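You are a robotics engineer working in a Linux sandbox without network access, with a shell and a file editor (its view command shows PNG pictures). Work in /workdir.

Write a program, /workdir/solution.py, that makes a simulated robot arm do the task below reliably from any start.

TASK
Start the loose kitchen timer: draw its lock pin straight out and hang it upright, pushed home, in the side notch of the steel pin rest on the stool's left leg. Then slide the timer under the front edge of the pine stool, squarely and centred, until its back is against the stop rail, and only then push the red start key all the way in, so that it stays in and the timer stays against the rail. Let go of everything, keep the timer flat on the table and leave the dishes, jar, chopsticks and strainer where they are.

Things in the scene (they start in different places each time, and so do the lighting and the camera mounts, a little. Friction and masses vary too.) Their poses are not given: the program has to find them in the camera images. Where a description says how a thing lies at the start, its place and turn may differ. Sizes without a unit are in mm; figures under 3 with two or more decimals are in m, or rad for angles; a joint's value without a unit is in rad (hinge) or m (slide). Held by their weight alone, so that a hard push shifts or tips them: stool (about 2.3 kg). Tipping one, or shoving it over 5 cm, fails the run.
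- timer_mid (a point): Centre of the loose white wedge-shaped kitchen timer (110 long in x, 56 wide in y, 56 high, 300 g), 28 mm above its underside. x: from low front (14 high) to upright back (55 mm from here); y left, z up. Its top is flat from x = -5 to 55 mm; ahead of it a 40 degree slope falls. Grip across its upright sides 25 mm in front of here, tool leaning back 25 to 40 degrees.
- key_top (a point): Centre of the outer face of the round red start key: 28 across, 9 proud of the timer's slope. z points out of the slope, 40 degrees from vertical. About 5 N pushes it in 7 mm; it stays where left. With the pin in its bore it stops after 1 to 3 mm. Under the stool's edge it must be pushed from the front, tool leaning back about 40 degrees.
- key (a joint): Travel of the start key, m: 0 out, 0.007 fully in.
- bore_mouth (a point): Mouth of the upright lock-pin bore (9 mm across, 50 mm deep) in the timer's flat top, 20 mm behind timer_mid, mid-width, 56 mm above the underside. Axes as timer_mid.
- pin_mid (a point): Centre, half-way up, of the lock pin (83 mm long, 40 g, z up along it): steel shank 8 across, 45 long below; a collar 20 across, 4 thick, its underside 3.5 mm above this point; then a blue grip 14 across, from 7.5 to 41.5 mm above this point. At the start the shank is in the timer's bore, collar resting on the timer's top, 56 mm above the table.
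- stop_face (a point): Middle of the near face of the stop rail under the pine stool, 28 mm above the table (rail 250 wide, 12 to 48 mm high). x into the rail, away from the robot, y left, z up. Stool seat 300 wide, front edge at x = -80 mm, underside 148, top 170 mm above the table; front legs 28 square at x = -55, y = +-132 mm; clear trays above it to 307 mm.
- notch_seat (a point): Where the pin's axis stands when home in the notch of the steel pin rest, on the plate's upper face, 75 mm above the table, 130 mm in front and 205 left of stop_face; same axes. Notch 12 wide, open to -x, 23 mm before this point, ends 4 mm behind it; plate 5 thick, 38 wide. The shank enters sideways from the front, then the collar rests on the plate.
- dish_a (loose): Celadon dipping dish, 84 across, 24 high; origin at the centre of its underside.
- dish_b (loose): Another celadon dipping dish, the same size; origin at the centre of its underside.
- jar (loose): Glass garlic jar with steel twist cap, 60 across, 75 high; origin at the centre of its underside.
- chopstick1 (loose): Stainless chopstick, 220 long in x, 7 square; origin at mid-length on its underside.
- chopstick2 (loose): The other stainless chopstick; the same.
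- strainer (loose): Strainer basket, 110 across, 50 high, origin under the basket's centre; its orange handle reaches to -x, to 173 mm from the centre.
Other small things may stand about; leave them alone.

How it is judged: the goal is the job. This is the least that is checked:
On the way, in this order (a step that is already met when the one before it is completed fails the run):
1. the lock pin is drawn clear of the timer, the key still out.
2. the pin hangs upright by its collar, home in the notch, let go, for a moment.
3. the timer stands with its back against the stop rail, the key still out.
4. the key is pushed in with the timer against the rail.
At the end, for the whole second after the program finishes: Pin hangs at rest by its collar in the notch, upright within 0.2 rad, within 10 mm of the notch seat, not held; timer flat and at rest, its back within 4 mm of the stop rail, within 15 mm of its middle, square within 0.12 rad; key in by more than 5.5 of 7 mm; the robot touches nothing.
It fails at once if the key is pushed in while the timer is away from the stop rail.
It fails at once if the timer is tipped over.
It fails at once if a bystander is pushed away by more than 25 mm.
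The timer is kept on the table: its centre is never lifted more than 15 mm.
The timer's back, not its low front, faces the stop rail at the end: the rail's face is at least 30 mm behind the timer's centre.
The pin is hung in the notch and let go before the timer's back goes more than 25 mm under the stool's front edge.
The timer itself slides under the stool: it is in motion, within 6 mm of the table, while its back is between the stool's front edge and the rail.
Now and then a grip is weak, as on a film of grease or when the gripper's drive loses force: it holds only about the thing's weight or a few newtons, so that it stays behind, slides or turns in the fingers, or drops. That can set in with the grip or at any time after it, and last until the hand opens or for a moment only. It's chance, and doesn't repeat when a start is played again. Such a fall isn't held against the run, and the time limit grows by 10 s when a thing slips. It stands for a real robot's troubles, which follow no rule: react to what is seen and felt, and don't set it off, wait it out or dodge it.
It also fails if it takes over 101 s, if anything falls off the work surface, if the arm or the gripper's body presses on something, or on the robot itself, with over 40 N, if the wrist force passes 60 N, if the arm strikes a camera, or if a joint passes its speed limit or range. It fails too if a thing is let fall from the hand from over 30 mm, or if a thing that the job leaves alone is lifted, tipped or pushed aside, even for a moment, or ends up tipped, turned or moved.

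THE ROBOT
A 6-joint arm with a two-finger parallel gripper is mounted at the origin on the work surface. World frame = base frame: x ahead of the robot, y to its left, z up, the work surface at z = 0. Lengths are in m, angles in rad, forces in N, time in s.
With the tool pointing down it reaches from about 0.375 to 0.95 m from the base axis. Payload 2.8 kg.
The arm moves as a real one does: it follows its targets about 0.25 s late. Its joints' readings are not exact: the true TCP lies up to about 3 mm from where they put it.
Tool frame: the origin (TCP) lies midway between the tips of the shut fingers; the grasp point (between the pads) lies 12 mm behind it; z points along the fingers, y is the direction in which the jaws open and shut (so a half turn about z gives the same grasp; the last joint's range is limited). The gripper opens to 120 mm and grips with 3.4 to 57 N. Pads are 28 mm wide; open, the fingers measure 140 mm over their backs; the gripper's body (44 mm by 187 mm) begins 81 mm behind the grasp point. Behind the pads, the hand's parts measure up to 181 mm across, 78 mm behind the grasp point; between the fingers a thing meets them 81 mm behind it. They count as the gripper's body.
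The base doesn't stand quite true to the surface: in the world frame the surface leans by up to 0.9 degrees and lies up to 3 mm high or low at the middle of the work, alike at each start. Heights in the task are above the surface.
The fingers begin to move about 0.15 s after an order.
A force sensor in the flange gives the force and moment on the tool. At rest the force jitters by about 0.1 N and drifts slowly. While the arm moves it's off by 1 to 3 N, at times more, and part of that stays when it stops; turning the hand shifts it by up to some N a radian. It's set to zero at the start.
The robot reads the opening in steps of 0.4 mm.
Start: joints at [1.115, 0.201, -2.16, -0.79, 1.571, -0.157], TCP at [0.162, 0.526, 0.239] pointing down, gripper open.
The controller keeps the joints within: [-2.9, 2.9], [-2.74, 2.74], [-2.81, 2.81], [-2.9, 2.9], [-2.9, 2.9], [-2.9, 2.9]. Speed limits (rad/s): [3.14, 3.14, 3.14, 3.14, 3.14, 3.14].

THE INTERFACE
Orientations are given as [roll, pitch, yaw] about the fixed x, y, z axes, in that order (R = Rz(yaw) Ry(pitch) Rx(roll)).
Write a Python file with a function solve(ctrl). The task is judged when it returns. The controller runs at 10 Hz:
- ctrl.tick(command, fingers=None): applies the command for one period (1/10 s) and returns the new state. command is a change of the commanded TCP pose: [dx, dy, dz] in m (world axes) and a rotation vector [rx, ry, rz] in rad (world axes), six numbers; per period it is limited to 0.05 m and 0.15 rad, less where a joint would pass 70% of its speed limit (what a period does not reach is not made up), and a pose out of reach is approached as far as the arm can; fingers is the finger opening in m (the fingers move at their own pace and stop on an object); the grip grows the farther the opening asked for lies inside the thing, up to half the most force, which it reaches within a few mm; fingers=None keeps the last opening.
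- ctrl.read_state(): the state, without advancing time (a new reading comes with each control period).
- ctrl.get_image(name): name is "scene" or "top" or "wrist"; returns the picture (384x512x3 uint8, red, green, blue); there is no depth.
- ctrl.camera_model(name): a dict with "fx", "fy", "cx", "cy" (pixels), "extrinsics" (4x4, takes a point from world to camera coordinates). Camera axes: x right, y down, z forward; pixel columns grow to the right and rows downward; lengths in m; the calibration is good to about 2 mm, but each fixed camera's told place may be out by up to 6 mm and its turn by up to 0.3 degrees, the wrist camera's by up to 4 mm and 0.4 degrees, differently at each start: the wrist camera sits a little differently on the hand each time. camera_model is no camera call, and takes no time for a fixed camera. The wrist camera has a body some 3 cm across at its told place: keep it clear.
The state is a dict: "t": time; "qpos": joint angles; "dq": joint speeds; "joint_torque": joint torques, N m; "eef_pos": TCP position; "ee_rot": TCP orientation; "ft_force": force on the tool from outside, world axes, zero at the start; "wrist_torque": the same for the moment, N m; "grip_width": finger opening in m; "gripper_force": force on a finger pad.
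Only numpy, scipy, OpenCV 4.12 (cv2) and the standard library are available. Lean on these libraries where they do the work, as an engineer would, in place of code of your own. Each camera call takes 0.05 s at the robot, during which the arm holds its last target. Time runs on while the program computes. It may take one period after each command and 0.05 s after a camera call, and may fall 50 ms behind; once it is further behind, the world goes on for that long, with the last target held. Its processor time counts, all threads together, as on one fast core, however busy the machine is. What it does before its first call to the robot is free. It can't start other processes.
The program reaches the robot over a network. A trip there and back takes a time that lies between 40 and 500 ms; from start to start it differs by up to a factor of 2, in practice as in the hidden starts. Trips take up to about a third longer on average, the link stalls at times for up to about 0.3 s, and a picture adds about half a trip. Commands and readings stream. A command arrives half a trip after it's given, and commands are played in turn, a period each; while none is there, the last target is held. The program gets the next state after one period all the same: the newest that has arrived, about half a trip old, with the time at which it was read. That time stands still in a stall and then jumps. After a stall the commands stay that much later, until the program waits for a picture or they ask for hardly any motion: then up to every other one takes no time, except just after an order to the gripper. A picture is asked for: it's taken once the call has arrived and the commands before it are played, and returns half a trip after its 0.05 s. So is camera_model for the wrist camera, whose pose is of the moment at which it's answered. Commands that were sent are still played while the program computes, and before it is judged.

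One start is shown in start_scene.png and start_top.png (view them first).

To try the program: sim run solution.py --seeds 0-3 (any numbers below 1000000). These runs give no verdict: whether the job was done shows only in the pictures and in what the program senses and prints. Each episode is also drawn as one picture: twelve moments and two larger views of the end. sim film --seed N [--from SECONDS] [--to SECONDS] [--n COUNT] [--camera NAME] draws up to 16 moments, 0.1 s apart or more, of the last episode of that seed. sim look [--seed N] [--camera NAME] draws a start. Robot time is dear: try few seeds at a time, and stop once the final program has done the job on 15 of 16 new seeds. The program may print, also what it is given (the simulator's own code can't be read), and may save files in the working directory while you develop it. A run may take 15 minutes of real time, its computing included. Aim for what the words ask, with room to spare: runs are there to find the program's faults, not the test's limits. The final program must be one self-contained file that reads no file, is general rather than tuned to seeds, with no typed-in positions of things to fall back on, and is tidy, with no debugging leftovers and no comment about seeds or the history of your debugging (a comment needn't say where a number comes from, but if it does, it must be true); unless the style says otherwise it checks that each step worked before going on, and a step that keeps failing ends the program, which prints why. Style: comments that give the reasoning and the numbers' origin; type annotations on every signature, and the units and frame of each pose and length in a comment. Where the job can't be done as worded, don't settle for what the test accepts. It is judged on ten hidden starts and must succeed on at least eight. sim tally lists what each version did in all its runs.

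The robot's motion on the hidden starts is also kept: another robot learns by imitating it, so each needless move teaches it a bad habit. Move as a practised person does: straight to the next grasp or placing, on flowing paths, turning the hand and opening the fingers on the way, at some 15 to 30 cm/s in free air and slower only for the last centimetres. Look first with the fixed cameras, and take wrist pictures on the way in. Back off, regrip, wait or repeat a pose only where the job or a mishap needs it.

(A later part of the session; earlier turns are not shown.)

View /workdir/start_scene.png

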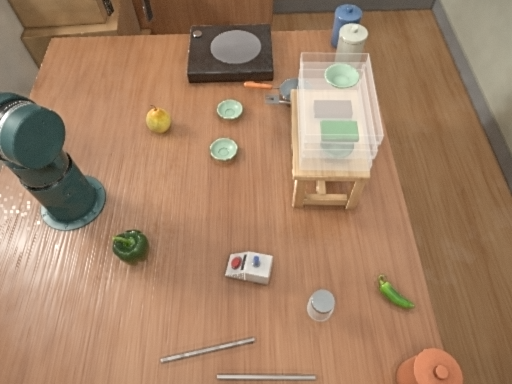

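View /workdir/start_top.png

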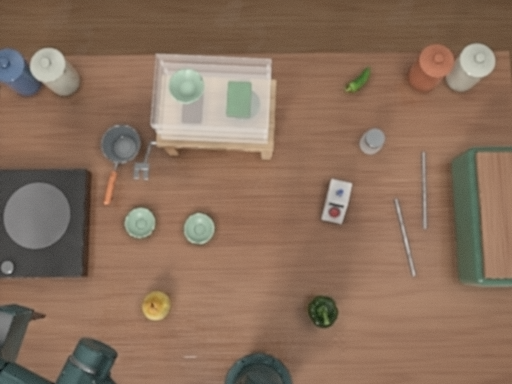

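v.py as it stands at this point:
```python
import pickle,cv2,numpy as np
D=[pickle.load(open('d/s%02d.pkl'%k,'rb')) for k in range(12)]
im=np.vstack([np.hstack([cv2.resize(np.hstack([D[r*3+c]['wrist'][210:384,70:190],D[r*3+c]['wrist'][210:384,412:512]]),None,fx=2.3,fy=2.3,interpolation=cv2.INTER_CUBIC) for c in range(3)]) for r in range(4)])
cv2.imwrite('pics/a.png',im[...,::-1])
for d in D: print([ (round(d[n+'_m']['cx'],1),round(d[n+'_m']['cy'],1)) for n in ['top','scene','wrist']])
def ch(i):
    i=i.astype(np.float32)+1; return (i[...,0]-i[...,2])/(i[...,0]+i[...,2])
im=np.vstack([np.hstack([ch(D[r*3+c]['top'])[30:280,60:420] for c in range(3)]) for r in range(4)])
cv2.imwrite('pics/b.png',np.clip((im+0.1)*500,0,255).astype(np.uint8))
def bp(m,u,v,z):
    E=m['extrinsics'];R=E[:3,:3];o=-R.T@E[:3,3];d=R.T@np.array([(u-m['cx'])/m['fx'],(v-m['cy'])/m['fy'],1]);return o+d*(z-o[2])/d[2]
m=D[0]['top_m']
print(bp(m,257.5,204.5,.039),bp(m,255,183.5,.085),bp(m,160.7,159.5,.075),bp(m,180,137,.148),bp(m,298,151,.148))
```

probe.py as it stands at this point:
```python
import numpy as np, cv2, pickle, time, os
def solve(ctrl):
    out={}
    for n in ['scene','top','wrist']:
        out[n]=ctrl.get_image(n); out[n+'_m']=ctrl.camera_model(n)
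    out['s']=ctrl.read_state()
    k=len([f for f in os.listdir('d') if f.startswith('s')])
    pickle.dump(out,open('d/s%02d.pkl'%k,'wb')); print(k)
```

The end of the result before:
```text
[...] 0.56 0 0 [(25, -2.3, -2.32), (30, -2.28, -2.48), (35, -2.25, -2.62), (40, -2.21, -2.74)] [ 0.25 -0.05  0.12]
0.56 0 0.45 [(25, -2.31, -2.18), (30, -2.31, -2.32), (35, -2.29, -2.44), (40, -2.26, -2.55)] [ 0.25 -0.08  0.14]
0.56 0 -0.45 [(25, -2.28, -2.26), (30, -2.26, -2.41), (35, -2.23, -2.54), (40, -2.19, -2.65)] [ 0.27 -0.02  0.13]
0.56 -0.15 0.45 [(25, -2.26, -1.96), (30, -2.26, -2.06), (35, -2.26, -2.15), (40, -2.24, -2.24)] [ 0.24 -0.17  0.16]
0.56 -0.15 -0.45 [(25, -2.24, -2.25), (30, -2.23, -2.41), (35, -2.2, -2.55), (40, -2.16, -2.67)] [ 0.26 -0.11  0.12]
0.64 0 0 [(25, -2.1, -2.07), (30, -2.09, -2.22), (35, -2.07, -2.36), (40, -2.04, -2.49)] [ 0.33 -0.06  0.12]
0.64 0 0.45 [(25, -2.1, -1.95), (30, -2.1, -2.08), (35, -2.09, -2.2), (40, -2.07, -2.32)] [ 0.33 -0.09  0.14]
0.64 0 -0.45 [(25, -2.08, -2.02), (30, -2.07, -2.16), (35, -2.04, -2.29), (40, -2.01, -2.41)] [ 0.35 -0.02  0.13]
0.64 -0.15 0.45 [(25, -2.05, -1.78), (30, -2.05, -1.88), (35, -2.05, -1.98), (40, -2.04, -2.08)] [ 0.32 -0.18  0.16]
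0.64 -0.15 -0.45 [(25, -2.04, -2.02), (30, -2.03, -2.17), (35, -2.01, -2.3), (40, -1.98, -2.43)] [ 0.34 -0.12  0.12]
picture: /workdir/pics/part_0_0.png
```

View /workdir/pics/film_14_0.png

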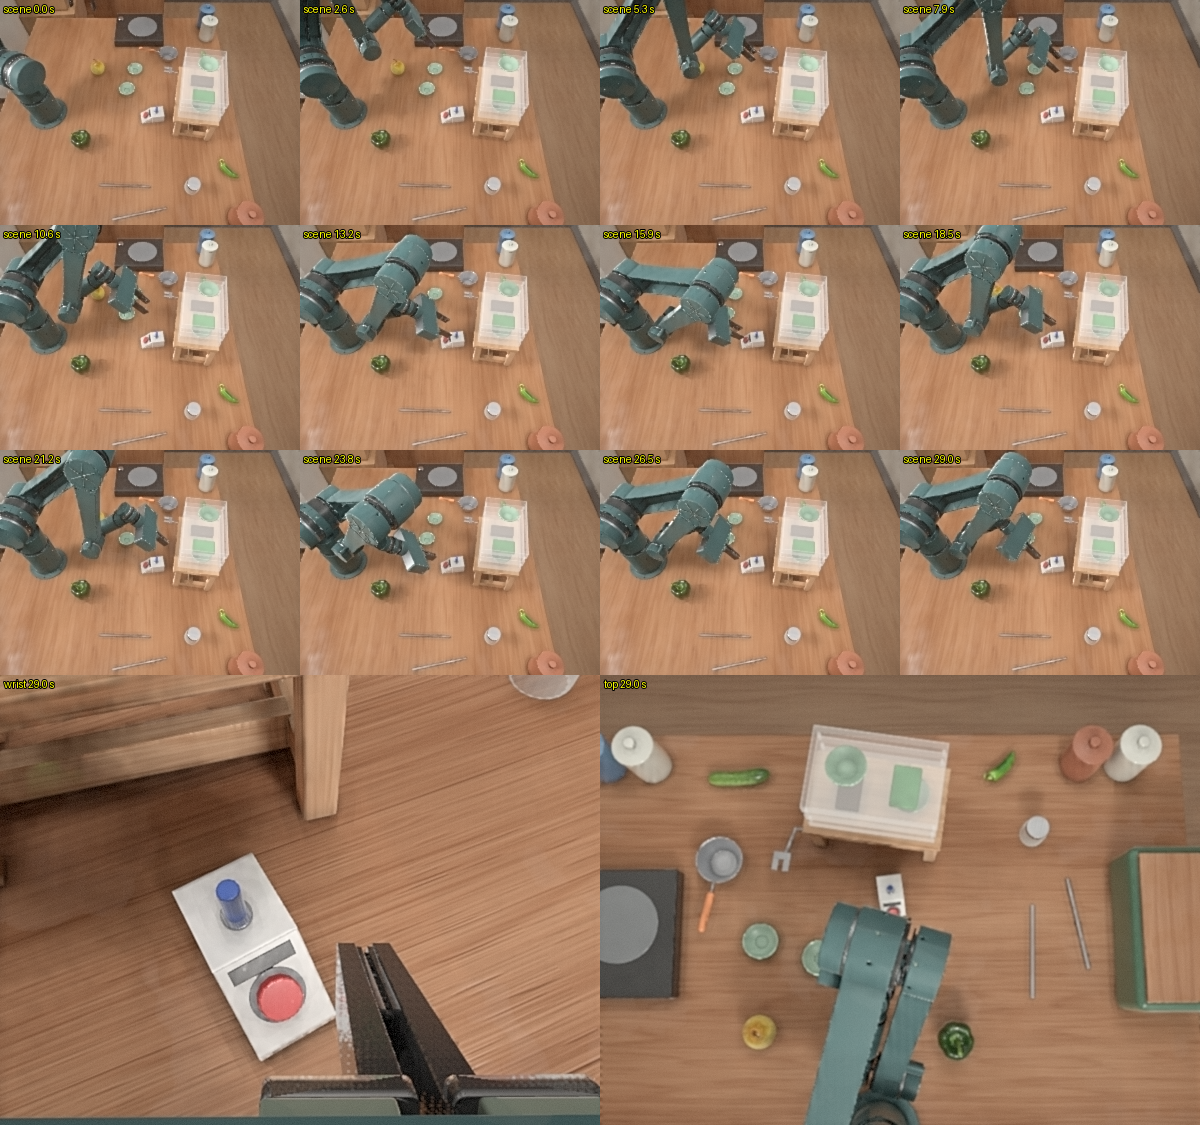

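```bash
cd /workdir; cat > v.py <<'E'
import pickle,cv2,numpy as np
from scipy.spatial.transform import Rotation as R
log,ims=pickle.load(open('d/ex.pkl','rb'))
def crop(im,x0,y0,x1,y1,f): return cv2.resize(im[y0:y1,x0:x1],None,fx=f,fy=f,interpolation=cv2.INTER_CUBIC)
a=crop(ims[2][0],220,90,420,290,4); b=crop(ims[5][0],190,115,390,325,4)[:800]
c=crop(ims[2][0],210,220,460,384,3.2); d=crop(ims[9][0],210,220,460,384,3.2)
cv2.imwrite('pics/a.png',np.vstack([np.hstack([a,b]),np.hstack([c,d])])[...,::-1])
E
python3 v.py
```

View /workdir/pics/a.png

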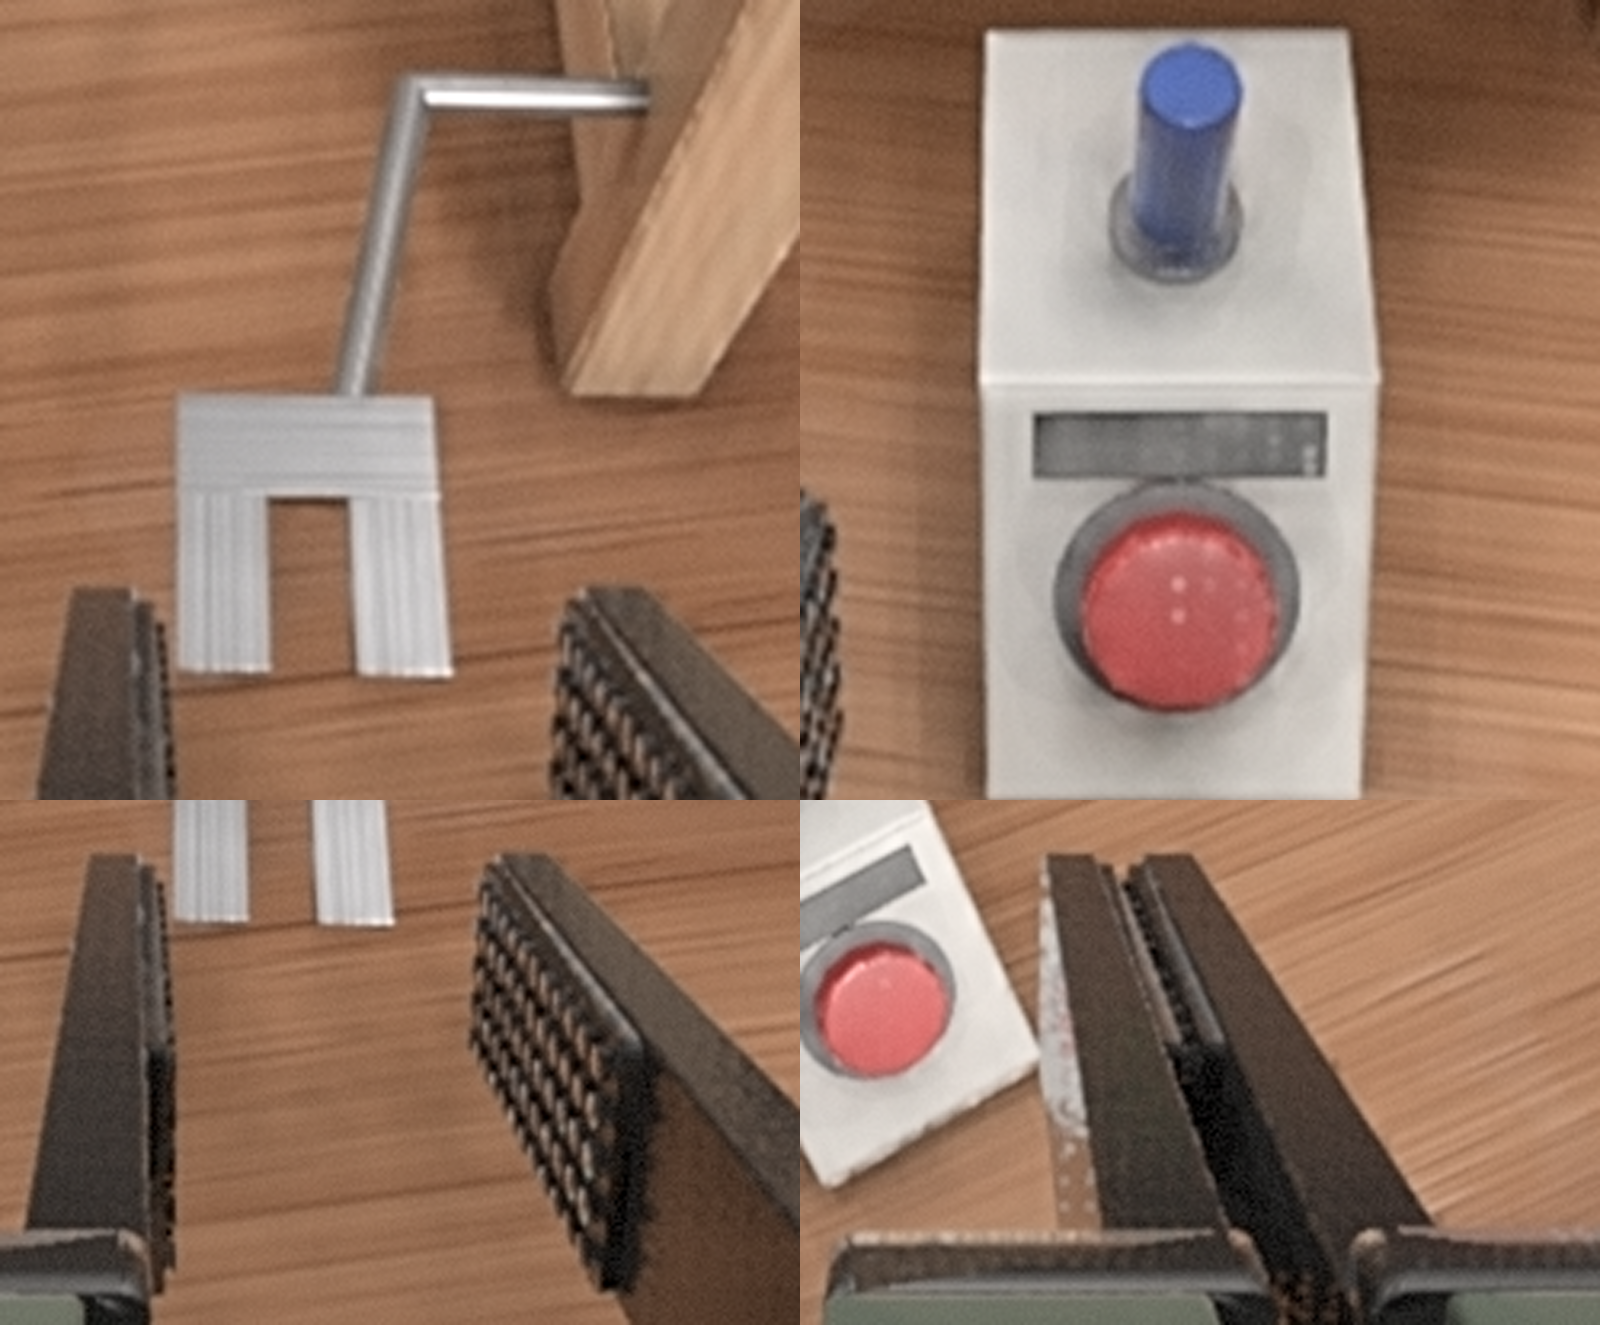

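```bash
cd /workdir; cat > vis.py <<'E'
from __future__ import annotations
import itertools
from dataclasses import dataclass
from typing import Any, Callable, Sequence
import cv2, numpy as np
from scipy.optimize import least_squares
from scipy.spatial.transform import Rotation
MM=1e-3
Array=np.ndarray
def frame(pos,rot=None):
    T=np.eye(4);T[:3,3]=pos
    if rot is not None: T[:3,:3]=rot.as_matrix()
    return T
def flat(p): return frame(p[:3],Rotation.from_rotvec([0,0,p[3]]))
def apply(T,P): return np.asarray(P)@T[:3,:3].T+T[:3,3]
def box(x,y,z): return MM*np.array(list(itertools.product(x,y,z)),float)
def cylinder(r,z,n=20):
    a=np.linspace(0,2*np.pi,n,endpoint=False)
    return MM*np.vstack([np.c_[r*np.cos(a),r*np.sin(a),np.full(n,h)] for h in z])
class View:
    def __init__(s,rgb,m,E=None):
        s.rgb=rgb;s.f=np.array([m['fx'],m['fy']]);s.c=np.array([m['cx'],m['cy']]);s.E=m['extrinsics'] if E is None else E
        r,g,b=cv2.split(cv2.GaussianBlur(rgb.astype(np.float32),(0,0),0.7))
        k=np.median((b/(r+1))[::4,::4])
        s.maps={'grey':b-k*r,'red':r-g,'blue':b-r,'dark':-r,'light':g}
    def project(s,P):
        q=apply(s.E,P);return s.f*q[...,:2]/np.maximum(q[...,2:],0.02)+s.c
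    def back(s,uv,z):
        T=np.linalg.inv(s.E);uv=np.asarray(uv,float);d=np.concatenate([(uv-s.c)/s.f,np.ones(uv.shape[:-1]+(1,))],-1)@T[:3,:3].T
        return T[:3,3]+d*((z-T[2,3])/d[...,2:])
def hull(uv): return cv2.convexHull(uv.astype(np.float32),clockwise=False,returnPoints=False)[:,0]
def inside(poly,pts,margin):
    e=np.roll(poly,-1,0)-poly;n=np.c_[e[:,1],-e[:,0]]/(np.linalg.norm(e,axis=1)[:,None]+1e-9)
    return (np.einsum('pkc,kc->pk',pts[:,None]-poly,n)<margin).all(1)
def edges(view,parts,kinds,hidden,reach,step=4):
    """parts: list of world vertex arrays"""
    uv=[view.project(p) for p in parts];H=[hull(u) for u in uv];polys=[u[h] for u,h in zip(uv,H)]
    covers=[(u:=view.project(p))[hull(u)] for p in hidden]
    out=[];base=0;total=0
    for k,(poly,h,kind) in enumerate(zip(polys,H,kinds)):
        off=base;base+=len(parts[k])
        if kind is None: continue
        e=np.roll(poly,-1,0)-poly;L=np.linalg.norm(e,axis=1);cum=np.r_[0,np.cumsum(L)]
        s=np.arange(step/2,cum[-1],max(step,cum[-1]/150));i=np.searchsorted(cum,s,'right')-1;t=(s-cum[i])/L[i]
        p=poly[i]+t[:,None]*e[i];n=np.c_[e[i,1],-e[i,0]]/L[i,None]
        ok=(p>reach+2).all(1)&(p<np.array(view.rgb.shape[1::-1])-reach-3).all(1)
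        for c in covers: ok&=~inside(c,p,3)
        for j,c in enumerate(polys):
            if j!=k and (kinds[j]==kind or j>k): ok&=~inside(c,p,1.5)
        if not ok.any(): continue
        i,t,p,n=i[ok],t[ok],p[ok],n[ok];total+=len(p)
        d=np.arange(-reach-1,reach+1.01,.5);g=(p[:,None]+d[None,:,None]*n[:,None]).astype(np.float32)
        prof=cv2.remap(view.maps[kind],g[...,0],g[...,1],cv2.INTER_LINEAR)
        drop=prof[:,:-2]-prof[:,2:];d=d[1:-1]
        j=1+np.argmax((drop*np.exp(-.5*(d/reach)**2))[:,1:-1],1);r=np.arange(len(p))
        a,b,c=drop[r,j-1],drop[r,j],drop[r,j+1]
        sub=np.clip(.5*(a-c)/np.minimum(a-2*b+c,-1e-6),-1,1)
        good=b>3
        za=apply(view.E,parts[k])[:,2];ia=h[i];ib=h[(i+1)%len(h)];t=t*za[ia]/(t*za[ia]+(1-t)*za[ib])
        out.append(np.c_[off+ia,off+ib,t,n,p+(d[j]+.5*sub)[:,None]*n][good])
    return (np.vstack(out) if out else np.zeros((0,7))),total
def resid(view,V,e):
    P=V[e[:,0].astype(int)]*(1-e[:,2:3])+V[e[:,1].astype(int)]*e[:,2:3]
    return ((view.project(P)-e[:,5:7])*e[:,3:5]).sum(1)
def fitmany(views,model,kinds,x0,sig,reaches,hidden=None):
    """model(x,i)->parts"""
    x0=np.array(x0,float);sig=np.array(sig,float);z=np.zeros(len(x0))
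    for reach in reaches:
        ee=[edges(v,model(x0+z*sig,i),kinds,hidden[i] if hidden else [],reach) for i,v in enumerate(views)]
        def f(z): return np.concatenate([resid(v,np.vstack(model(x0+z*sig,i)),ee[i][0]) for i,v in enumerate(views)])
        s=max(.5,reach/5)
        def g(z):
            r=f(z); return np.r_[np.sign(r)*s*np.sqrt(np.log1p((r/s)**2)),z]
        z=least_squares(g,z,max_nfev=12).x
    r=f(z);return x0+z*sig,(np.abs(r)<1).sum()/max(1,sum(e[1] for e in ee)),np.median(np.abs(r)),ee
def draw(view,parts,e=None,f=3):
    im=cv2.resize(view.rgb,None,fx=f,fy=f,interpolation=cv2.INTER_CUBIC)
    for p in parts:
        u=view.project(p);cv2.polylines(im,[np.int32(((u[hull(u)]+.5)*f-.5)*16)],True,(0,255,0),1,cv2.LINE_AA,4)
    if e is not None:
        for q in e[:,5:7]: cv2.circle(im,tuple(np.int32((q+.5)*f)),1,(255,255,0),-1)
    return im[...,::-1]
E
cat > m1.py <<'E'
from vis import *
import pickle
np.set_printoptions(precision=2,suppress=True,linewidth=200)
D=[pickle.load(open('d/s%02d.pkl'%k,'rb')) for k in range(12)]
def tcp(s): return frame(s['eef_pos'],Rotation.from_euler('xyz',s['ee_rot']))
X=D[0]['wrist_m']['extrinsics']@tcp(D[0]['s'])
print([np.round(d['s']['eef_pos'],4) for d in D],[d['s']['grip_width'] for d in D])
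V=[View(d['wrist'],d['wrist_m'],X) for d in D]
def fingers(w,g):
    out=[]
    for s in (1,-1):
        out.append(box((-g[0],g[0]),(s*(w/2+g[1]),s*(w/2+g[2])),(g[3],-55)))
        out.append(box((-g[4],g[4]),(s*(w/2+g[5]),s*(w/2+g[1])),(g[6],-37)))
    return out
def model(x,i):
    p=x[7+6*i:13+6*i];c=np.linalg.inv(X)[:3,3]
    T=frame(c+p[:3]*MM,Rotation.from_rotvec(np.radians(p[3:])))@frame(-c)
    return [apply(np.linalg.inv(T),q) for q in fingers(120,x[:7])]
hid=[[box((-30,30),(-90,90),(-50,-60))]]*12
x,q,m,ee=fitmany(V,model,['dark']*4,[14,3,10,0,13.5,0,-.5]+[0]*72,[2]*7+[2,2,2,.2,.2,.2]*12,[12,6,3,2],hid)
print(x[:7],q,m);print(x[7:].reshape(12,6));print(x[7:].reshape(12,6).mean(0))
cv2.imwrite('pics/a.png',np.vstack([draw(V[i],model(x,i),ee[i][0])[660:] for i in (0,4,7)]))
E
python3 m1.py
```

View /workdir/pics/a.png

```text
[array([0.16, 0.52, 0.23]), array([0.16, 0.52, 0.23]), array([0.16, 0.52, 0.23]), array([0.16, 0.52, 0.23]), array([0.16, 0.52, 0.23]), array([0.16, 0.52, 0.23]), array([0.16, 0.52, 0.23]), array([0.16, 0.52, 0.23]), array([0.16, 0.52, 0.23]), array([0.16, 0.52, 0.23]), array([0.16, 0.52, 0.23]), array([0.16, 0.52, 0.23])] [0.120184, 0.120184, 0.120184, 0.120184, 0.120184, 0.120184, 0.120184, 0.120184, 0.120184, 0.120184, 0.120184, 0.120184]
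[14.   3.  10.   0.  13.5  0.  -0.5] 0.0 nan
[[0. 0. 0. 0. 0. 0.]
 [0. 0. 0. 0. 0. 0.]
 [0. 0. 0. 0. 0. 0.]
 [0. 0. 0. 0. 0. 0.]
 [0. 0. 0. 0. 0. 0.]
 [0. 0. 0. 0. 0. 0.]
 [0. 0. 0. 0. 0. 0.]
 [0. 0. 0. 0. 0. 0.]
 [0. 0. 0. 0. 0. 0.]
 [0. 0. 0. 0. 0. 0.]
 [0. 0. 0. 0. 0. 0.]
 [0. 0. 0. 0. 0. 0.]]
[0. 0. 0. 0. 0. 0.]
numpy/_core/fromnumeric.py:3860: RuntimeWarning: Mean of empty slice.
  return _methods._mean(a, axis=axis, dtype=dtype,
numpy/_core/_methods.py:144: RuntimeWarning: invalid value encountered in scalar divide
  ret = ret.dtype.type(ret / rcount)
```

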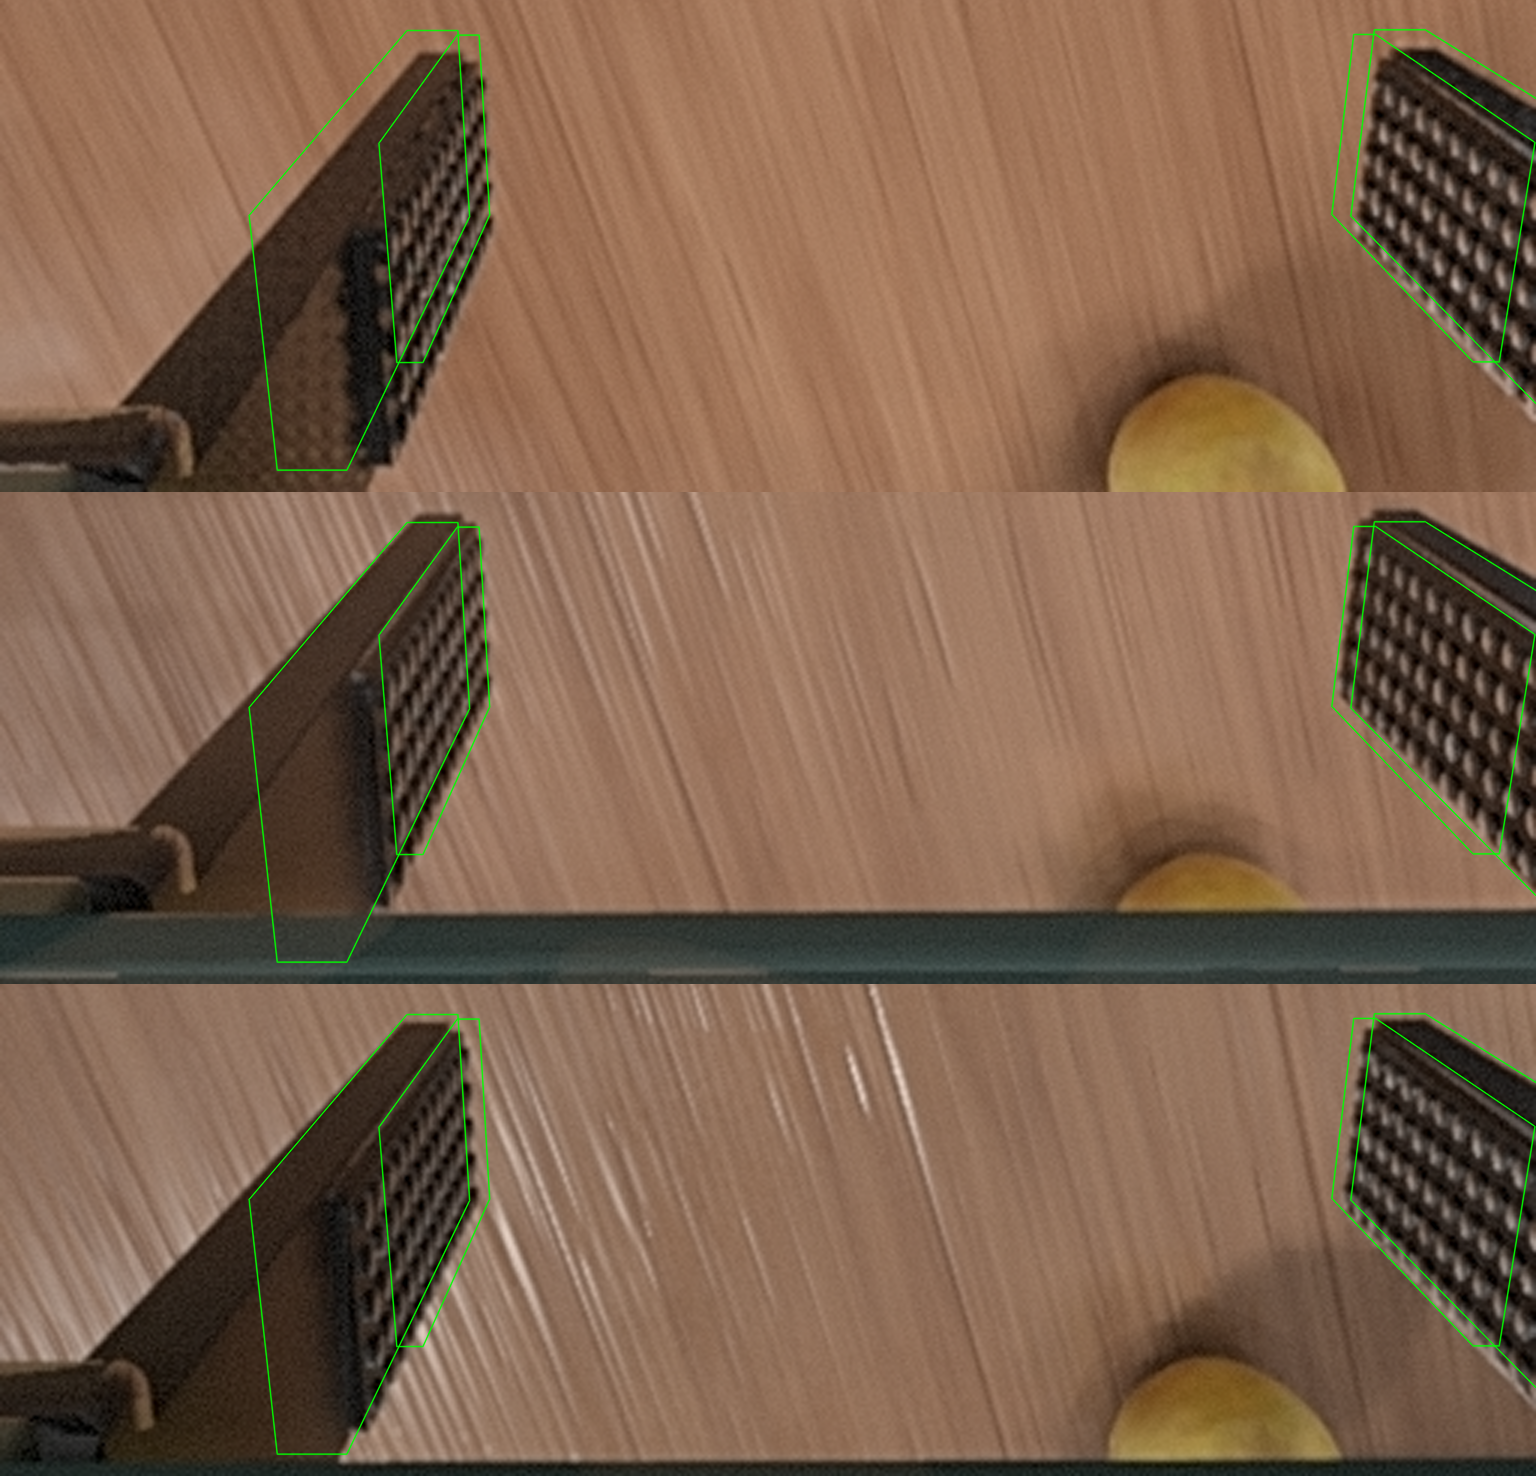

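```bash
cd /workdir; sed -i "s/hid=.*/hid=[[box((-30,2),(-120,120),(-62,-70))]]*12/; s/(g\[3\],-55)/(g[3],-80)/; s/(g\[6\],-37)/(g[6],-47)/; s/\[14,3,10,0,13.5,0,-.5\]/[13,3,9,0,13,0,-.5]/" m1.py
sed -i "s/'dark':-r/'dark':-cv2.morphologyEx(r,cv2.MORPH_OPEN,np.ones((5,5)))/" vis.py; python3 m1.py
```

View /workdir/pics/a.png

```text
[array([0.16, 0.52, 0.23]), array([0.16, 0.52, 0.23]), array([0.16, 0.52, 0.23]), array([0.16, 0.52, 0.23]), array([0.16, 0.52, 0.23]), array([0.16, 0.52, 0.23]), array([0.16, 0.52, 0.23]), array([0.16, 0.52, 0.23]), array([0.16, 0.52, 0.23]), array([0.16, 0.52, 0.23]), array([0.16, 0.52, 0.23]), array([0.16, 0.52, 0.23])] [0.120184, 0.120184, 0.120184, 0.120184, 0.120184, 0.120184, 0.120184, 0.120184, 0.120184, 0.120184, 0.120184, 0.120184]
[13.58  2.14 10.61  0.36 11.35  0.03 -3.72] 0.7429824561403509 0.40092307173912733
[[ 1.84 -0.79  0.93  0.14  0.23  0.15]
 [ 1.09  2.87  0.5   0.12  0.24  0.04]
 [ 2.27 -0.31 -0.63  0.29  0.25 -0.17]
 [-0.55  0.19  1.66  0.18  0.2   0.01]
 [-1.26  0.14 -2.88  0.11  0.16  0.1 ]
 [-2.91 -0.33 -1.47  0.38  0.08 -0.2 ]
 [-0.3  -0.77  2.88  0.21  0.23  0.08]
 [-0.36  1.29  1.12  0.16  0.21  0.07]
 [ 0.41  1.52  0.98  0.26  0.25 -0.19]
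 [-0.55 -1.23  0.93  0.26  0.22  0.  ]
 [ 1.72  2.46 -1.86  0.04  0.2   0.02]
 [ 2.43 -0.95 -1.05  0.3   0.24 -0.14]]
[ 0.32  0.34  0.09  0.2   0.21 -0.02]
```

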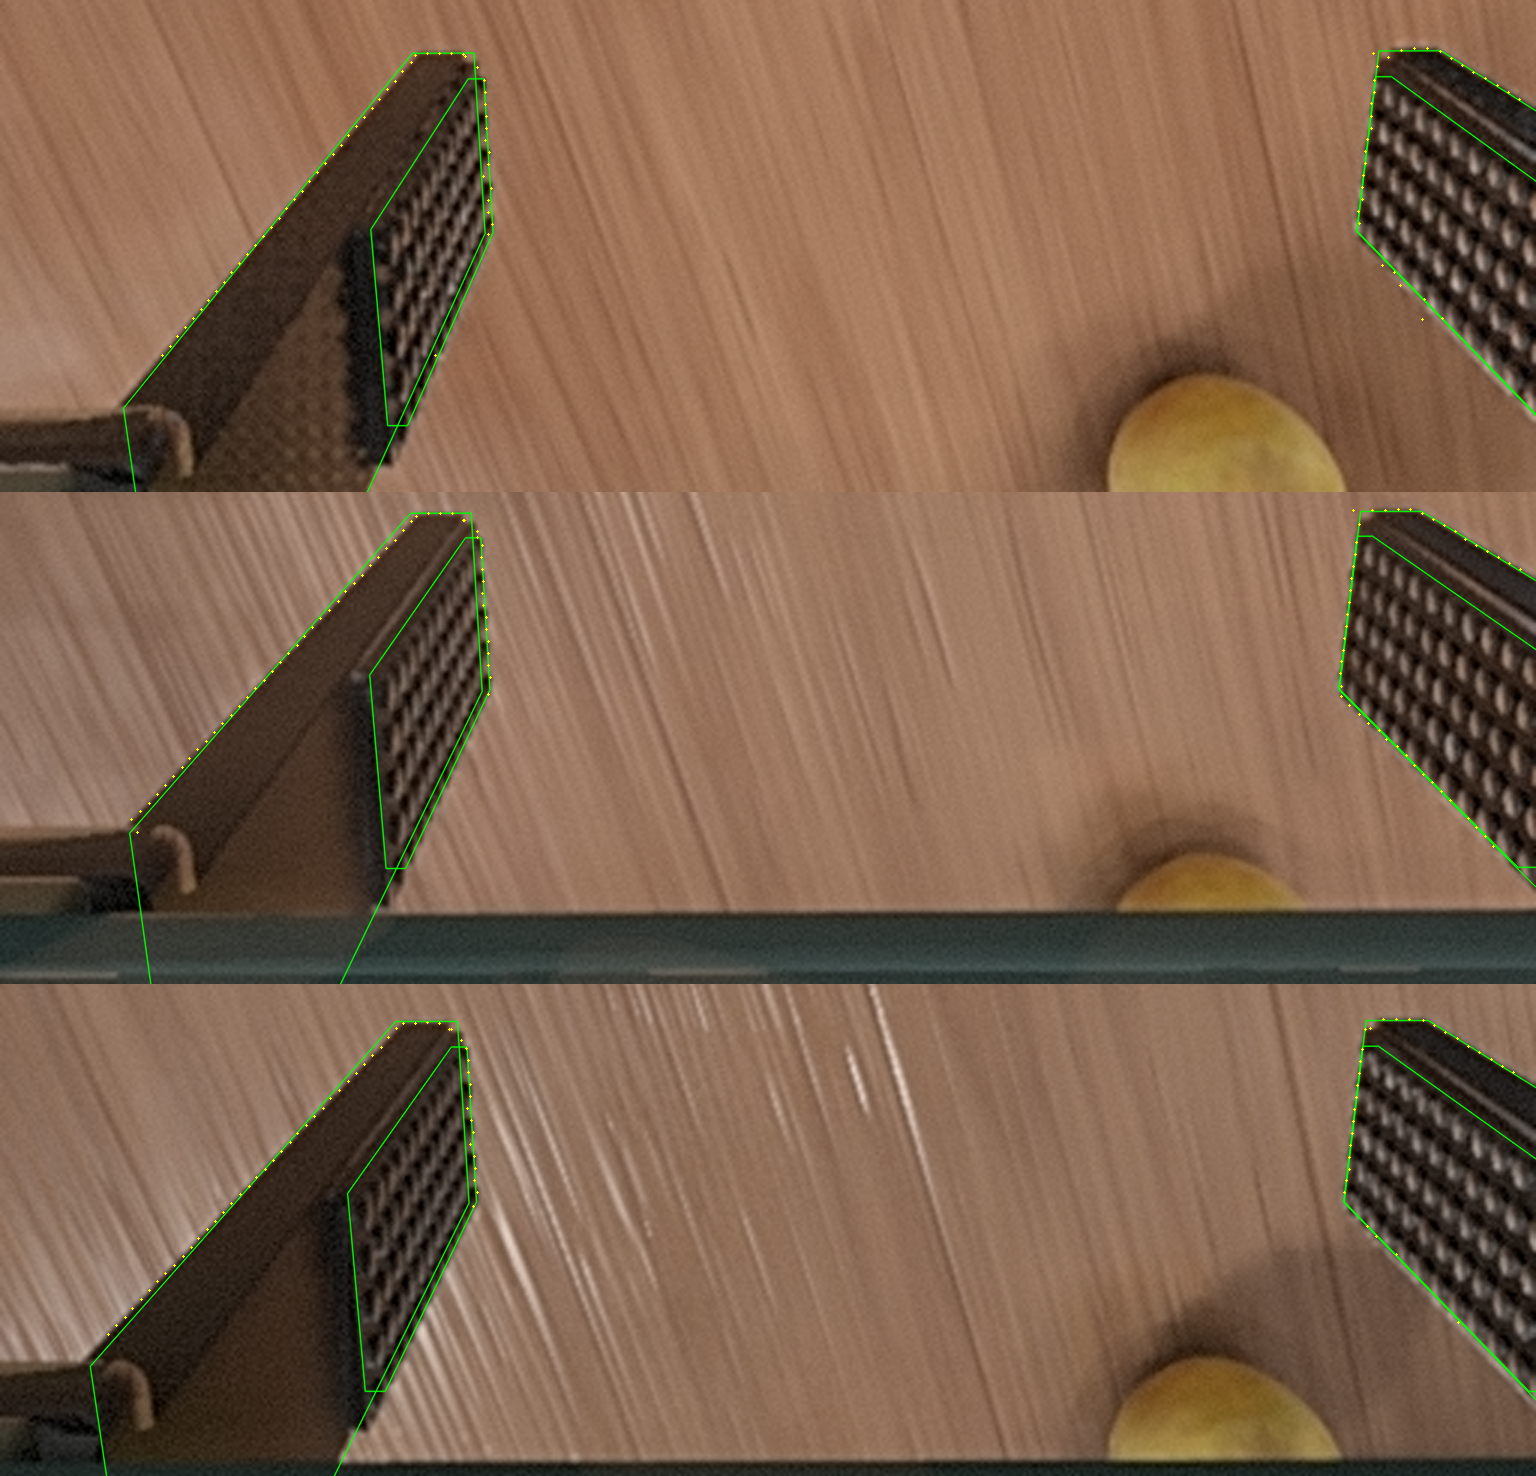

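```bash
cd /workdir; cat > m2.py <<'E'
from vis import *
import vis,pickle
np.set_printoptions(precision=2,suppress=True,linewidth=200)
log,ims=pickle.load(open('d/ex.pkl','rb'))
def tcp(s): return frame(s['eef_pos'],Rotation.from_euler('xyz',s['ee_rot']))
X=ims[0][2]['extrinsics']@tcp(ims[0][1]);Xi=np.linalg.inv(X)
def fingers(w,g=[13.58,2.14,10.61,0.36,11.35,0.03,-3.72]):
    out=[]
    for s in (1,-1):
        out.append(box((-g[0],g[0]),(s*(w/2+g[1]),s*(w/2+g[2])),(g[3],-80)))
        out.append(box((-g[4],g[4]),(s*(w/2+g[5]),s*(w/2+g[1])),(g[6],-47)))
    return out
def cam(p):
    c=Xi[:3,3];return frame(c+p[:3]*MM,Rotation.from_rotvec(np.radians(p[3:])))@frame(-c)
body=box((-30,2),(-120,120),(-62,-70))
for im,s,m,_ in ims:
    v=View(im,m,X)
    x,q,md,ee=fitmany([v],lambda x,i:[apply(np.linalg.inv(cam(x)),p) for p in fingers(s['grip_width']*1e3)],['dark']*4,[1.8,-.8,.9,.1,.2,.1],[2,2,2,.2,.2,.2],[4,2],[[body]])
    print('fing',x,round(q,2))
C=cam(np.array([1.84,-0.79,0.93,0.14,0.23,0.15]))
TIM=MM*np.array([(x,y,z) for y in(-28,28) for x,z in((-55,0),(-55,14),(-5,56),(55,56),(55,0))])
def timer(x):
    K=frame(MM*np.array([-55+x[4]*.766,0,14+x[4]*.643]),Rotation.from_euler('y',-40,degrees=True))
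    return [apply(flat(x),p) for p in (TIM,apply(K,cylinder(14,(0,x[5]))),cylinder(7,(60,94))+[.02,0,0])]
def stool(x):
    f=[box((-153,-126),(211,224),(70,75)),box((-153,-126),(186,199),(70,75)),box((-126,-126+x[4]),(186,224),(70,75))]
    legs=[box((-69,-41),(s*118,s*146),(0,148)) for s in(1,-1)]
    return [apply(flat(x),p) for p in f+legs]
out=[]
for i,(im,s,m,_) in enumerate(ims):
    T=tcp(s);v=View(im,m,np.linalg.inv(T@C@Xi));hid=[apply(T,p) for p in fingers(s['grip_width']*1e3)+[body]]
    parts=[];E=[]
    if i in(3,4,5,6,8,9):
        x,q,md,ee=fitmany([v],lambda x,i:timer(x),['grey','red','blue'],[.53,-.0275,0,.118,28,9],[.01,.01,.004,.1,3,1],[20,8,3,2],[hid]);print(i,'timer',x[:3]*1e3,np.degrees(x[3]),x[4:],round(q,2),round(md,2));parts+=timer(x);E.append(ee[0][0])
    x0=[.721,.004,0,-.125,18]
    if i in(1,2,3):
        x0,q,md,ee=fitmany([v],lambda x,i:stool(x),['grey']*3+[None]*2,x0,[.01,.01,.004,.02,3],[20,8,3,2],[hid]);print(i,'fork',x0[:3]*1e3,np.degrees(x0[3]),x0[4:],apply(flat(x0),[-.13,.205,.075])*1e3,round(q,2),round(md,2));E.append(ee[0][0])
    if i==2: xs=x0
    if i>2: x0=xs
    parts+=stool(x0)+[apply(flat(x0),p) for p in (box((0,20),(-125,125),(12,48)),box((-80,100),(-150,150),(148,170)))]
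    if i in (1,2,3,4,5,9): out.append(draw(v,parts,np.vstack(E),f=2))
cv2.imwrite('pics/a.png',np.vstack([np.hstack(out[k:k+2]) for k in (0,2,4)]))
E
python3 m2.py
```

View /workdir/pics/a.png

```text
fing [ 1.69 -0.61  0.48  0.18  0.3   0.2 ] 0.82
fing [ 1.79 -0.89  1.18  0.17  0.25  0.09] 0.63
fing [ 1.21 -1.76  0.65 -0.03  0.37  0.22] 0.63
fing [ 1.3  -1.22  1.18  0.12  0.35  0.14] 0.73
fing [ 0.91 -1.6   1.44  0.01  0.38  0.14] 0.54
fing [ 1.59 -1.21  0.45  0.07  0.3   0.15] 0.75
fing [ 1.85 -2.08  0.77  0.14  0.23  0.1 ] 0.51
fing [ 0.87 -1.34  2.12 -0.09  0.32  0.09] 0.31
fing [ 1.67 -2.11  0.95  0.11  0.24  0.09] 0.55
fing [ 1.48 -2.02  0.91 -0.04  0.28  0.11] 0.34
1 fork [716.11   5.51   0.27] -8.120902205481062 [14.77] [616.37 226.82  75.27] 0.98 0.13
2 fork [715.55   4.32  -1.61] -8.138121399321184 [14.87] [615.88 225.66  73.39] 0.92 0.18
3 timer [528.31 -27.01   0.55] 7.193235987738417 [31.05  8.3 ] 0.81 0.28
3 fork [718.05   7.58   1.61] -7.872821260719542 [14.45] [617.36 228.45  76.61] 0.82 0.22
4 timer [528.82 -28.42  -1.74] 6.937094744065474 [30.46  8.97] 0.77 0.3
5 timer [527.32 -28.45   1.32] 6.904558325599501 [32.    6.91] 0.85 0.36
6 timer [529.27 -27.42  -1.16] 7.11729170832228 [30.92  8.12] 0.75 0.42
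8 timer [527.2  -28.35   0.87] 6.871892293071884 [31.95  8.42] 0.84 0.37
9 timer [528.01 -27.81   2.72] 7.04794353150406 [31.44  7.79] 0.81 0.33
```

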